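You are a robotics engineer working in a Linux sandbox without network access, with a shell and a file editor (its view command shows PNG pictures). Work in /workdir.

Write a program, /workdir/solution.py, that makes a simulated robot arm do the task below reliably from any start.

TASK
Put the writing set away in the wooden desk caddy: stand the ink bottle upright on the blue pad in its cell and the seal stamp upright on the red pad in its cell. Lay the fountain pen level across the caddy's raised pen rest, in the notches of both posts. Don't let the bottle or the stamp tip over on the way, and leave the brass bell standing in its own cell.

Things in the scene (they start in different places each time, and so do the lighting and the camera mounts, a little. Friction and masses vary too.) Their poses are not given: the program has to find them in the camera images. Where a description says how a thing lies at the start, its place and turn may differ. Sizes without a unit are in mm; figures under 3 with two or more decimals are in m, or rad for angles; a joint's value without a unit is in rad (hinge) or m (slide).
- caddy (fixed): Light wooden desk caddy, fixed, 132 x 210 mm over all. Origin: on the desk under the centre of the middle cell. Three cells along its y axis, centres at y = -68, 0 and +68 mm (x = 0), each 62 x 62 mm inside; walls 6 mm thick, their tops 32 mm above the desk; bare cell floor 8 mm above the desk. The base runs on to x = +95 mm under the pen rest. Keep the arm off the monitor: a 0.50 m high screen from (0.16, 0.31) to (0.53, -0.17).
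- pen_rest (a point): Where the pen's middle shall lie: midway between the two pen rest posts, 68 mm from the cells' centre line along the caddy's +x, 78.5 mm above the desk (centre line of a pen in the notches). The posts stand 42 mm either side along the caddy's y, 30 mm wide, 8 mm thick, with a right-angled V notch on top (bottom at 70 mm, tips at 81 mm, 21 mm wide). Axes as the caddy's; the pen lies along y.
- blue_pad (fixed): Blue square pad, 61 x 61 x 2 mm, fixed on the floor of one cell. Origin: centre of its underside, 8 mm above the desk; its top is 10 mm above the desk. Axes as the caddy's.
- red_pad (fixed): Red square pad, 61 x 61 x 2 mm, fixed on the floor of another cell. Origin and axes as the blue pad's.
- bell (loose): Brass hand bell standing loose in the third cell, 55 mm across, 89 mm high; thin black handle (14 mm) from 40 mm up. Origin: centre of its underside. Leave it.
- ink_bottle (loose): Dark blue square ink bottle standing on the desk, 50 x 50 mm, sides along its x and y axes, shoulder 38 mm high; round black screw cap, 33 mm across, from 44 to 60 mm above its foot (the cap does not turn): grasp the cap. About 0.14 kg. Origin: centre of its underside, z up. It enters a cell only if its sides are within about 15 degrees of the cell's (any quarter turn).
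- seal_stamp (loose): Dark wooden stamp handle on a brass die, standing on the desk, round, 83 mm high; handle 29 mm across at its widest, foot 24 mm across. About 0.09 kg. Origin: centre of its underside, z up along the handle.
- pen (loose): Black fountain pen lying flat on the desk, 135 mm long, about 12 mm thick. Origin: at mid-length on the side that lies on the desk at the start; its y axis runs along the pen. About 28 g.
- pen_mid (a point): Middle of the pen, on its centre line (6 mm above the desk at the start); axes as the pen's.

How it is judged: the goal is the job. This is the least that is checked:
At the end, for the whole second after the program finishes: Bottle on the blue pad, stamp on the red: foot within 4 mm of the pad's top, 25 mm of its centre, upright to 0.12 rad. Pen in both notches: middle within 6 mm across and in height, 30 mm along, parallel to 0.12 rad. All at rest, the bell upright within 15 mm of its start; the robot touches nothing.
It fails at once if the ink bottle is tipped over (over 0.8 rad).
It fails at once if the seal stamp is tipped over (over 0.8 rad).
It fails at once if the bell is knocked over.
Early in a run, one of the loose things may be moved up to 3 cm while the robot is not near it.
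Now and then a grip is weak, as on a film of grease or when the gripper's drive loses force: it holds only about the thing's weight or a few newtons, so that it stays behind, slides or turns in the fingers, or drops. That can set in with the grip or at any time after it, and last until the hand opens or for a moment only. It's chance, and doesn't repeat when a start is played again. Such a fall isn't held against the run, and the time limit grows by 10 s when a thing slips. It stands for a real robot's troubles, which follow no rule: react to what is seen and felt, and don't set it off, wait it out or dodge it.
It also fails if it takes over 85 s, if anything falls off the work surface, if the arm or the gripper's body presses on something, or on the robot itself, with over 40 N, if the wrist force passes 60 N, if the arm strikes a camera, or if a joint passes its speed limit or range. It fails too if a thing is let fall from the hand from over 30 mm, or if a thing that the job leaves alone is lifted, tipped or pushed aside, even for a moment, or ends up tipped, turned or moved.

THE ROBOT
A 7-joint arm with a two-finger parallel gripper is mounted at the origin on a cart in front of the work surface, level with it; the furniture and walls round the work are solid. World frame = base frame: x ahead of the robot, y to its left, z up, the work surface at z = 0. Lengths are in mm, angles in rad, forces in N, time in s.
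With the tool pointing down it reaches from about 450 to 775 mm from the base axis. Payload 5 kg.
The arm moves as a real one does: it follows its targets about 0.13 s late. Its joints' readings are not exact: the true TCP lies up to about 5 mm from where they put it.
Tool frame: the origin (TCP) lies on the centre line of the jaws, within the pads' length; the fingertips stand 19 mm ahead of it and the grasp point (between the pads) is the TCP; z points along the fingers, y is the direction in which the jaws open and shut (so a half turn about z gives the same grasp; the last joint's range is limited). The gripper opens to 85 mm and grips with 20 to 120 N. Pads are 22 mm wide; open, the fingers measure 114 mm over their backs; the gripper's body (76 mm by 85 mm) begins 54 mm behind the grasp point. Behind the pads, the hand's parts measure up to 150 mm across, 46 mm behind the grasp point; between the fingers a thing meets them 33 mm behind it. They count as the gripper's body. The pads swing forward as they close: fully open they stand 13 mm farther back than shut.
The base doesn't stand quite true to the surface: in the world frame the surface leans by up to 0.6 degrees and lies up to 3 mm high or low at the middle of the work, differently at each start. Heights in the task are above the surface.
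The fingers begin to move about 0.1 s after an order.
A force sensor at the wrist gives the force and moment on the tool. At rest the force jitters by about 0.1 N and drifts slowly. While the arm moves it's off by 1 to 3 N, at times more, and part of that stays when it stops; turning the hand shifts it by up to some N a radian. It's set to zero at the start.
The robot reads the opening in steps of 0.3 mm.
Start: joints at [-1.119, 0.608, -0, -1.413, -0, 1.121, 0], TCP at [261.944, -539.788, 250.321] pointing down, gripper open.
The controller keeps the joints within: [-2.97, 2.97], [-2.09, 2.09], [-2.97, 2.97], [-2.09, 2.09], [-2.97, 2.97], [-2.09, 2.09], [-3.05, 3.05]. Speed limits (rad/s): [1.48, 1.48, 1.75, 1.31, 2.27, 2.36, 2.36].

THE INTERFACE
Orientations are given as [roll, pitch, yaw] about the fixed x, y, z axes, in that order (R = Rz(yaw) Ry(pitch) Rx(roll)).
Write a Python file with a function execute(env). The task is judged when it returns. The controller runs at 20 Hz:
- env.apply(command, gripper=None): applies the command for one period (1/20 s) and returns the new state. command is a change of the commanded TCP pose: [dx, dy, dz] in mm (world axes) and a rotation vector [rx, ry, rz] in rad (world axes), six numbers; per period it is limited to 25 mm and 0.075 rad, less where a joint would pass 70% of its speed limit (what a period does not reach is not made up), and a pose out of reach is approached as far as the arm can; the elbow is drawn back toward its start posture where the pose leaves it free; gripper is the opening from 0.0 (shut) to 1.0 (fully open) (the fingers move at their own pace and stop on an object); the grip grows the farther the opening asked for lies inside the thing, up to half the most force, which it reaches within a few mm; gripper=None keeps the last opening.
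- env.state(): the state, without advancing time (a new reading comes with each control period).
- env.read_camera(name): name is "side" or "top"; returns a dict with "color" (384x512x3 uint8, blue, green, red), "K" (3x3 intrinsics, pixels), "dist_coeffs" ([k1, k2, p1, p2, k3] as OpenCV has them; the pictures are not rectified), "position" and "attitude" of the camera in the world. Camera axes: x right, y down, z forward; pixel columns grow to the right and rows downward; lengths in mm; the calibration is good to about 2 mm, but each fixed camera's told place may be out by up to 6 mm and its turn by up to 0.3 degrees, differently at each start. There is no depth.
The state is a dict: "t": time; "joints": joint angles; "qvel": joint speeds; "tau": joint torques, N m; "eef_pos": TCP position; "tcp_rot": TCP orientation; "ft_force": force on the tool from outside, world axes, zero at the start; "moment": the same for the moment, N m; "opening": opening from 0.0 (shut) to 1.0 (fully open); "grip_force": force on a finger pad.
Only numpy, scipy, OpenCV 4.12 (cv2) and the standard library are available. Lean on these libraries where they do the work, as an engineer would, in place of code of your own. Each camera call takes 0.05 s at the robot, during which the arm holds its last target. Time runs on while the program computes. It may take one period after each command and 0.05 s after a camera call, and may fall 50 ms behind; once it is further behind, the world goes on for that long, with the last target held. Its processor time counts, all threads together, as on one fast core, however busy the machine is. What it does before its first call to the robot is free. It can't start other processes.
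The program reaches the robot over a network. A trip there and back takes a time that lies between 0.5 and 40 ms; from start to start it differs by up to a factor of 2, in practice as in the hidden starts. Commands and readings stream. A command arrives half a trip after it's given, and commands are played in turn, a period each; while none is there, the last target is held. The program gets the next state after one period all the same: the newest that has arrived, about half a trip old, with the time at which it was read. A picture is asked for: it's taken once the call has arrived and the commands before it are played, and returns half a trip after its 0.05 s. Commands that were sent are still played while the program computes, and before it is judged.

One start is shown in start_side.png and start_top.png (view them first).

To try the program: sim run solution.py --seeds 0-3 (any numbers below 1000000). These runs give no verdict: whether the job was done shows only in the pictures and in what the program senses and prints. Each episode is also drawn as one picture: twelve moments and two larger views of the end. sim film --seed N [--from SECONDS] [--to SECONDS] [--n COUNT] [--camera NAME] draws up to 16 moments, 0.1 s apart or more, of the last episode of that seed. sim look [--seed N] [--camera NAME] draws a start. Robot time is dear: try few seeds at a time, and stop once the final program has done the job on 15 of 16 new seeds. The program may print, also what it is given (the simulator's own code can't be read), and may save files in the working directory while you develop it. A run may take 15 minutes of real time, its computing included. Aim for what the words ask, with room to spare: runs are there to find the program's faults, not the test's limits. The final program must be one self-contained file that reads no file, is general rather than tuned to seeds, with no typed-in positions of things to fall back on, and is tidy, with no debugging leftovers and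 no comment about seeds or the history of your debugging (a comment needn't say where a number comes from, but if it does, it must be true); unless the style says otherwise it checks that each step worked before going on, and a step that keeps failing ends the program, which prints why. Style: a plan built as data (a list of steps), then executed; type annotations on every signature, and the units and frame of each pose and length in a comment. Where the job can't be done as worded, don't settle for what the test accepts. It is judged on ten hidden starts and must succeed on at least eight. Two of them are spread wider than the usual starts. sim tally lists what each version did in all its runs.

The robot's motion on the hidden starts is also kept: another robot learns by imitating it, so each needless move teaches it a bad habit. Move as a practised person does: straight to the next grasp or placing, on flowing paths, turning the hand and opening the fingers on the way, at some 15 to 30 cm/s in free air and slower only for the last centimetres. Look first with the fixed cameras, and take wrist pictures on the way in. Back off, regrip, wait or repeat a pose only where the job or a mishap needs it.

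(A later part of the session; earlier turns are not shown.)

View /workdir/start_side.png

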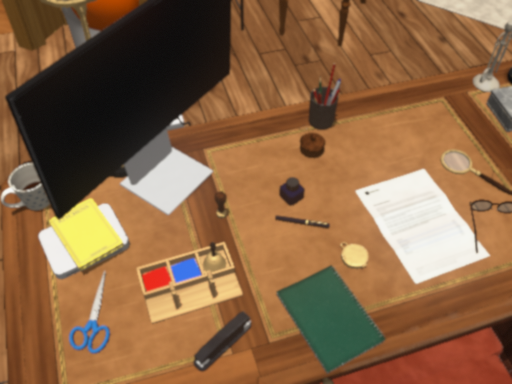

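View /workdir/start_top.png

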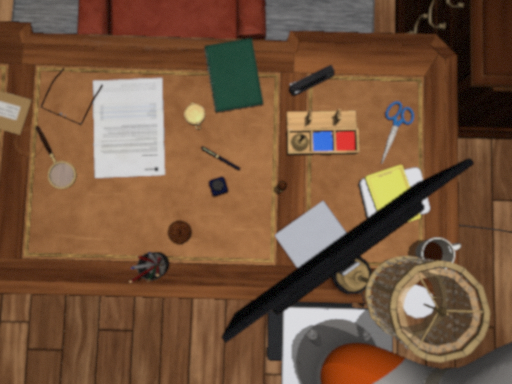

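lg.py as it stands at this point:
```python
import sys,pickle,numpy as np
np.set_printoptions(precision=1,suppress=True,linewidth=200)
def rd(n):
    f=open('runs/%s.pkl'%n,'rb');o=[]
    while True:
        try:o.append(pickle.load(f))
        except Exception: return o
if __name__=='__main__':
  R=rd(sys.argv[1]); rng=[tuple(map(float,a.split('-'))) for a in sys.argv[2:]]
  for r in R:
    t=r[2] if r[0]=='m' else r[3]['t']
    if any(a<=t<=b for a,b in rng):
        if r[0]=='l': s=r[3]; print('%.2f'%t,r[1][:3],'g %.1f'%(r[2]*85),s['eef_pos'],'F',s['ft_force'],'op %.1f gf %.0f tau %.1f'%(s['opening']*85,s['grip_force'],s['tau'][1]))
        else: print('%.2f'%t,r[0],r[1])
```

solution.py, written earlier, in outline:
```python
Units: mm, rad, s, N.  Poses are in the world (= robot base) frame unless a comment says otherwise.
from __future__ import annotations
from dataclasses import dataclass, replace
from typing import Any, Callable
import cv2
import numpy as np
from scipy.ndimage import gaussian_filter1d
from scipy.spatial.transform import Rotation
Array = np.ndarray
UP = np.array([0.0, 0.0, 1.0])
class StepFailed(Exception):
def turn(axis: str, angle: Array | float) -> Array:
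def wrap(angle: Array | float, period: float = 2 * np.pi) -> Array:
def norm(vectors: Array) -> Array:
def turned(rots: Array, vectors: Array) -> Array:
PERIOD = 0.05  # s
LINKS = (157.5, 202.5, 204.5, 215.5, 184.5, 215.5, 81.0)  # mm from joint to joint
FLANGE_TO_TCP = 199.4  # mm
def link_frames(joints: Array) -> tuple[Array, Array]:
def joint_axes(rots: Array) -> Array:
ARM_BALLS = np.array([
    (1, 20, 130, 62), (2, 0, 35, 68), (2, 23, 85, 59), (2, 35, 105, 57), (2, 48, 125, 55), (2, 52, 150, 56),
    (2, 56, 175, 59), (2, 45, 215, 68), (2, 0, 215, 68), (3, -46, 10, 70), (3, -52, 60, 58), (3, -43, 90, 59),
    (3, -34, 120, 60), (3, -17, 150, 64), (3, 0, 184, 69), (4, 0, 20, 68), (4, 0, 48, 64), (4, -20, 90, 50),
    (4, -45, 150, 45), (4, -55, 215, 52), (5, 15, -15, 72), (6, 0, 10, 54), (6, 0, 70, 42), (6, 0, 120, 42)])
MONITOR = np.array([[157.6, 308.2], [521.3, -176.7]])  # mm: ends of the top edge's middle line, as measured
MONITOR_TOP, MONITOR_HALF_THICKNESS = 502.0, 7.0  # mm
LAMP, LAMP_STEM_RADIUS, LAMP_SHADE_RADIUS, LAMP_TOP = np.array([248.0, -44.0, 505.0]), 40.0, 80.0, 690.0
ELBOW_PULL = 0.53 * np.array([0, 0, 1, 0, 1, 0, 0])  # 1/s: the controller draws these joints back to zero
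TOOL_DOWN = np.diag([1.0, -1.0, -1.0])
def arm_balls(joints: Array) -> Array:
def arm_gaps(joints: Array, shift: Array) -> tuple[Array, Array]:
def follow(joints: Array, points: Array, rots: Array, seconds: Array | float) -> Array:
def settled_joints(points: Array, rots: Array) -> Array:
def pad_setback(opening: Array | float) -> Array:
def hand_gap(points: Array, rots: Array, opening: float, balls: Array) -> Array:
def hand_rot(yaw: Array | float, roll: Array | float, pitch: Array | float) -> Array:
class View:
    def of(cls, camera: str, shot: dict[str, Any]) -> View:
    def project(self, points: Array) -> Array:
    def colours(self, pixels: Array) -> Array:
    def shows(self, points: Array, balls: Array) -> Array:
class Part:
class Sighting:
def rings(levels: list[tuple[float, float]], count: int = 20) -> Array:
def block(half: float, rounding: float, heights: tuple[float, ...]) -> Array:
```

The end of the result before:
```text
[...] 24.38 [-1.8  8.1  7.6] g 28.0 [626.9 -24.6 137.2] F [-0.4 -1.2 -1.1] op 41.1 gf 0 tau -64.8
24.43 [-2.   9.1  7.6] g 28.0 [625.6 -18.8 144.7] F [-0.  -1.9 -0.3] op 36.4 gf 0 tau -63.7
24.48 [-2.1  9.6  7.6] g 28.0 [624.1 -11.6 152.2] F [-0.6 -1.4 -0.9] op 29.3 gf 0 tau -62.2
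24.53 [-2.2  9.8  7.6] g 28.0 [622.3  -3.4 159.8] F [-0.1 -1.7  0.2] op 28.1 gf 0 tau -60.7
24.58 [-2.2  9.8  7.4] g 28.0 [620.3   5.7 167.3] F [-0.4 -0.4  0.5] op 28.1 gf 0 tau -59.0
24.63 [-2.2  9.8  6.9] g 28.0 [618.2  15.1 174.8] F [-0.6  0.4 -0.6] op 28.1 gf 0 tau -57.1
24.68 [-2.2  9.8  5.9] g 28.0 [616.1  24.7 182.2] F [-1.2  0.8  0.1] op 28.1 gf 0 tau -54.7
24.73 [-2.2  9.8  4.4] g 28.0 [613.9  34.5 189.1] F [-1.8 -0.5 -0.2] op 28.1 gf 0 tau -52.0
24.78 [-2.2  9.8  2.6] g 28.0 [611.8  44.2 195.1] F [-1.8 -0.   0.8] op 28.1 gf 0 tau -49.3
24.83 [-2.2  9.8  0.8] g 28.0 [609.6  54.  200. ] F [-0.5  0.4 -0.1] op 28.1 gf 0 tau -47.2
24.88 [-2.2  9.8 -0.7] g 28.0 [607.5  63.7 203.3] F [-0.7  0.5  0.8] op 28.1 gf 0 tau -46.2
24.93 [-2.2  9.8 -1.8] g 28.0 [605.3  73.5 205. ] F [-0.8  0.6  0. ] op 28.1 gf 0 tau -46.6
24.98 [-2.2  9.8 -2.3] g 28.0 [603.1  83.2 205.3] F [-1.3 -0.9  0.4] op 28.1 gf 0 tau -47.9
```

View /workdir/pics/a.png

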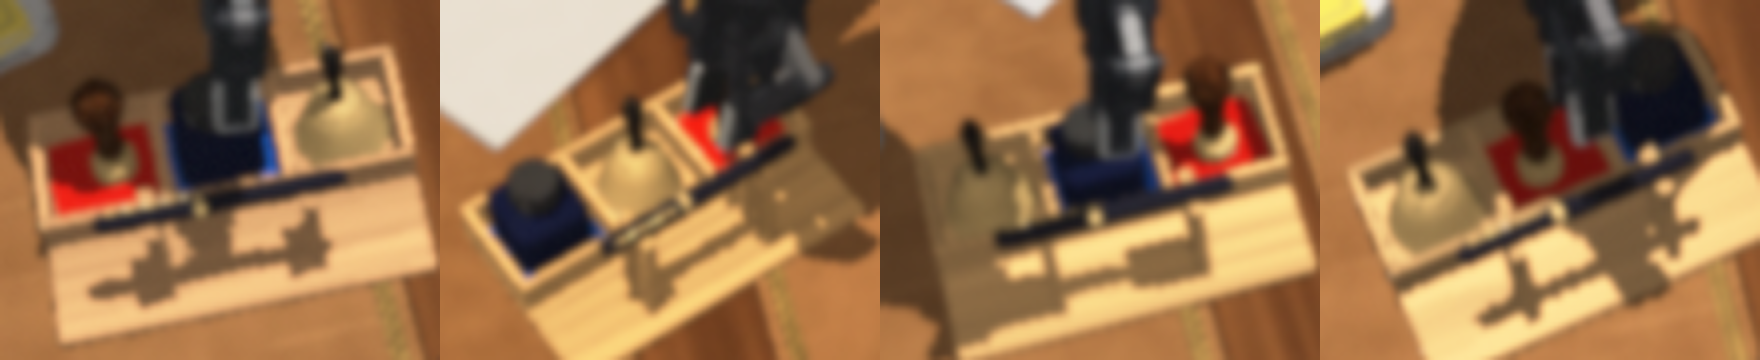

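```bash
cd /workdir && cat > top.py <<'EOF'
from lg import *
import cv2, util as U
from solution import *
ims=[]
for n in sys.argv[1:]:
    A=rd(n); R=[r for r in A if r[0]=='c']
    S,_=find_caddy([View.of(r[1],r[2]) for r in R[:2]])
    tg=[r[2] for r in A if r[0]=='m' and r[1]=='grip'][-1]
    r=[r for r in R if r[1]=='top' and r[3]['t']>tg][0]
    c=U.proj(r[2],S[0].point+[20,0,20])[0]
    ims.append(cv2.resize(cv2.getRectSubPix(r[2]['color'],(88,66),tuple(map(float,c))),None,fx=5,fy=5,interpolation=cv2.INTER_CUBIC))
while len(ims)%4: ims.append(0*ims[0])
cv2.imwrite('pics/b.png',np.vstack([np.hstack(ims[i:i+4]) for i in range(0,len(ims),4)]))
EOF
cat > prof.py <<'EOF'
from lg import *
import cv2
rows=[]
for n in sys.argv[1:]:
    A=rd(n); L=[r[3] for r in A]if 0 else [r[3] for r in A if r[0]!='m']
    t=np.array([s['t'] for s in L]); p=np.array([s['eef_pos'] for s in L]); v=np.linalg.norm(np.diff(p,axis=0),axis=1)/np.maximum(np.diff(t),.02)
    im=np.full((260,1800,3),255,np.uint8)
    for y in (150,300): cv2.line(im,(0,250-int(y*.4)),(1800,250-int(y*.4)),(220,220,220))
    for r in A:
        if r[0]=='m': cv2.line(im,(int(r[2]*42),0),(int(r[2]*42),260),(200,230,200)); cv2.putText(im,r[1][:2],(int(r[2]*42),12+10*(len(r[1])%3)),0,.4,(0,100,0))
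    for tt,y,c in ((t[1:],v*.4,(0,0,255)),(t,p[:,2]*.4,(255,0,0)),(t,np.array([s['grip_force'] for s in L])*.7,(0,160,0))):
        cv2.polylines(im,[np.c_[tt*42,250-y].astype(np.int32)],False,c,1,cv2.LINE_AA)
    rows.append(im)
cv2.imwrite('pics/c.png',np.vstack(rows))
EOF
python3 top.py r135800 r139528 r119275 r120164; python3 prof.py r135800 r139528 r119275 r120164
```

View /workdir/pics/b.png

View /workdir/pics/c.png

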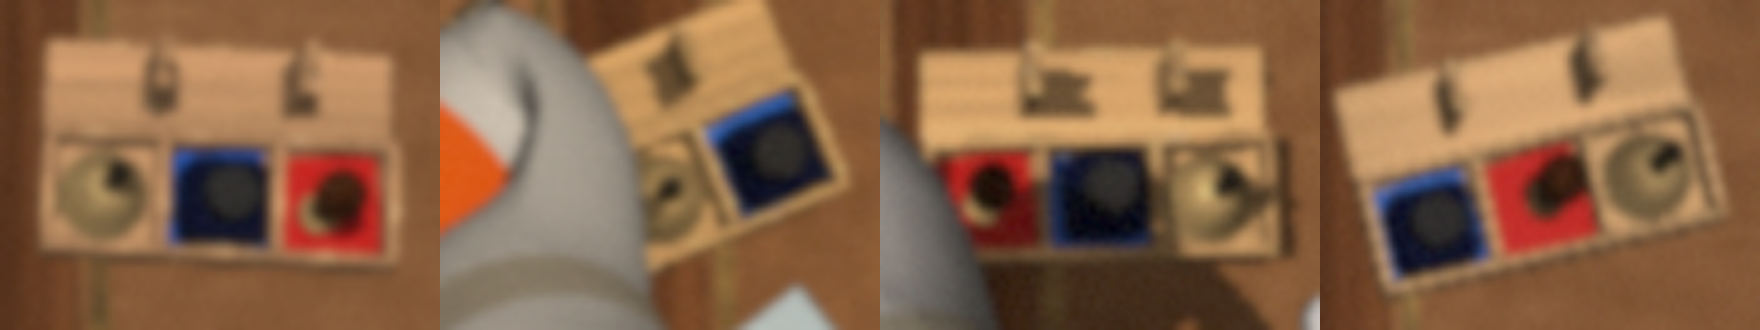

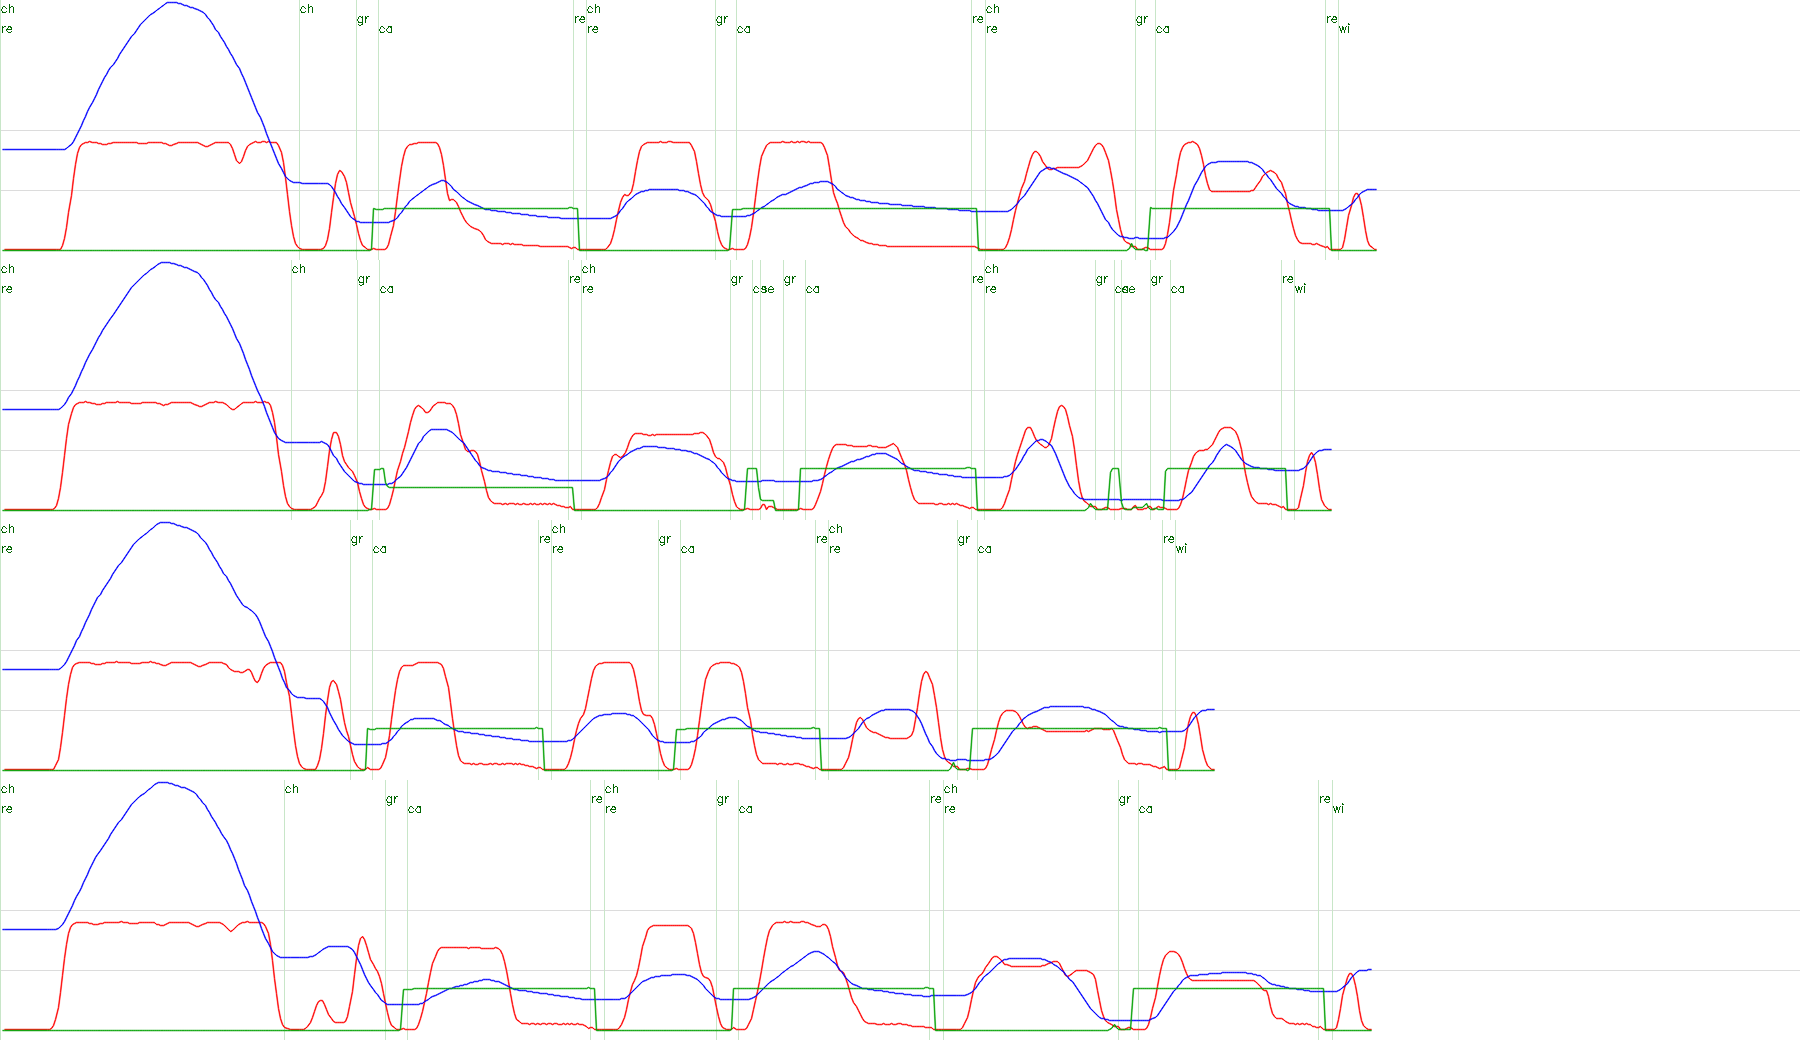

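```bash
cd /workdir && cat > ov.py <<'EOF'
from lg import *
import cv2, util as U
from solution import *
def draw(im,v,pts,o,z,col,closed=True):
    p=((v.project(np.array(pts,float))-o+.5)*z*16).astype(np.int32); cv2.polylines(im,[p],closed,col,1,cv2.LINE_AA,4)
rows=[]
for n in sys.argv[1:]:
    A=rd(n); R=[r for r in A if r[0]=='c']
    V0=[View.of(r[1],r[2]) for r in R[:2]]
    S,cells=find_caddy(V0)
    tg=[r[2] for r in A if r[0]=='m' and r[1]=='grip'][-1]
    V1=[View.of(r[1],r[2]) for r in R if r[3]['t']>tg][:2]
    row=[]
    for v,s,full in ((V0[0],S[0],0),(V1[0],S[0],1),(V1[1],S[1],1)):
        z=7;w,h=(45,32); o=np.round(v.project(s.point+[20,0,35])-[w,h])
        im=cv2.resize(cv2.getRectSubPix(v.image,(2*w+1,2*h+1),tuple(map(float,o+[w,h]))).clip(0,255).astype(np.uint8),None,fx=z,fy=z,interpolation=cv2.INTER_CUBIC)
        im=(255*(im/255)**.7).astype(np.uint8)
        T=lambda P:s.point+np.array(P,float)@turn('z',s.yaw).T
        draw(im,v,T([[-37,-105,32],[37,-105,32],[37,105,32],[-37,105,32]]),o,z,(0,255,0))
        draw(im,v,T([[37,-105,8],[95,-105,8],[95,105,8],[37,105,8]]),o,z,(0,255,0),False)
        if full:
            draw(im,v,T(rings([(70,16.5)])+[0,cells['blue'],0]),o,z,(0,255,255))
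            draw(im,v,T(rings([(79,14.5)])+[0,cells['red'],0]),o,z,(0,255,255))
        row.append(im)
    rows.append(np.hstack(row))
cv2.imwrite('pics/b.png',np.vstack(rows))
EOF
python3 ov.py r135800 r139528 r119275 r120164; for a in "r135800 31.4-31.7" "r139528 30.3-30.6" "r119275 27.5-27.8" "r120164 31.2-31.5"; do python3 lg.py $a; echo; done
```

View /workdir/pics/b.png

```text
31.40 [ 0.  -0.  -0.4] g 4.0 [697.9  38.9  99.9] F [ 2.7 -0.3  3.3] op 9.2 gf 59 tau -62.0
31.45 [ 0.  -0.  -0.4] g 4.0 [698.2  38.9  99.5] F [ 4.  -0.5  5.5] op 9.2 gf 59 tau -60.0
31.50 [ 0.4 -0.   3.7] g 4.0 [698.4  38.9  99.1] F [ 5.1 -0.5  6.6] op 9.2 gf 59 tau -62.9
31.55 [ 0.  -0.  -1.8] g 4.0 [698.4  38.9  99.5] F [ 2.7 -0.4  1.3] op 9.2 gf 59 tau -63.6
31.55 m release
31.60 [0. 0. 0.] g 24.0 [698.3  38.9  99.9] F [ 1.  -0.4  0.7] op 9.2 gf 59 tau -60.5
31.65 [0. 0. 0.] g 24.0 [698.3  38.9  99.9] F [ 1.2 -0.5  0.7] op 8.9 gf 59 tau -63.3
31.70 [0. 0. 0.] g 24.0 [698.3  38.9  99.8] F [ 0.3 -0.2  0. ] op 13.6 gf 0 tau -64.1

30.31 [ 0.   0.  -0.8] g 4.0 [573.8 178.1 100.3] F [-0.2  0.5 -0.2] op 9.2 gf 59 tau -63.3
30.36 [ 0.   0.  -0.5] g 4.0 [573.8 178.1  99.6] F [0.5 0.8 0.6] op 9.2 gf 59 tau -63.7
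30.41 [ 0.   0.  -0.5] g 4.0 [574.  178.2  99. ] F [3.3 2.  5.2] op 9.2 gf 59 tau -60.0
30.46 [0.2 0.1 3.5] g 4.0 [574.3 178.3  98.6] F [4.7 2.4 6.7] op 9.2 gf 60 tau -62.3
30.51 [ 0.   0.  -1.8] g 4.0 [574.2 178.3  99. ] F [2.  1.2 0.5] op 9.2 gf 59 tau -63.5
30.51 m release
30.56 [0. 0. 0.] g 24.0 [574.1 178.2  99.4] F [0.2 0.6 0.4] op 9.2 gf 59 tau -60.4

27.52 [ 0.   0.  -0.4] g 4.0 [660.8  77.6  95.4] F [ 2.  -0.6  3.7] op 9.2 gf 59 tau -61.0
27.57 [ 0.   0.  -0.4] g 4.0 [660.9  77.6  95.1] F [-1.2 -0.9 11.6] op 9.2 gf 60 tau -57.4
27.62 [ 0.4 -0.   3.5] g 4.0 [661.   77.6  94.9] F [-5.4 -0.3 20.2] op 9.2 gf 61 tau -55.7
27.67 [ 0.   0.  -1.6] g 4.0 [660.9  77.6  95.3] F [ 1.1 -0.5  3.3] op 9.2 gf 59 tau -62.5
27.67 m release
27.72 [0. 0. 0.] g 24.0 [661.   77.6  95.7] F [0.7 0.1 2. ] op 9.2 gf 59 tau -60.1
27.77 [0. 0. 0.] g 24.0 [661.   77.6  95.7] F [ 0.6 -0.2  1.5] op 9.2 gf 59 tau -62.6

31.20 [ 0.   0.  -0.4] g 4.0 [708.1  45.5  97.4] F [0.6 0.1 0.7] op 9.2 gf 59 tau -66.8
31.25 [ 0.   0.  -0.4] g 4.0 [708.3  45.5  97. ] F [1.7 0.3 3. ] op 9.2 gf 59 tau -63.6
31.30 [ 0.   0.  -0.4] g 4.0 [708.5  45.5  96.7] F [3.  0.5 4.8] op 9.2 gf 59 tau -61.9
31.35 [0.4 0.  3.5] g 4.0 [708.6  45.6  96.4] F [3.7 0.6 5.8] op 9.2 gf 59 tau -64.4
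31.40 [ 0.   0.  -1.8] g 4.0 [708.6  45.6  96.7] F [1.6 0.4 0.4] op 9.2 gf 59 tau -65.9
31.40 m release
31.45 [0. 0. 0.] g 24.0 [708.5  45.6  97.1] F [ 0.4 -0.3  0.1] op 9.2 gf 59 tau -63.3
31.50 [0. 0. 0.] g 24.0 [708.5  45.6  97.1] F [0.7 0.  0.4] op 9.2 gf 59 tau -65.8
```

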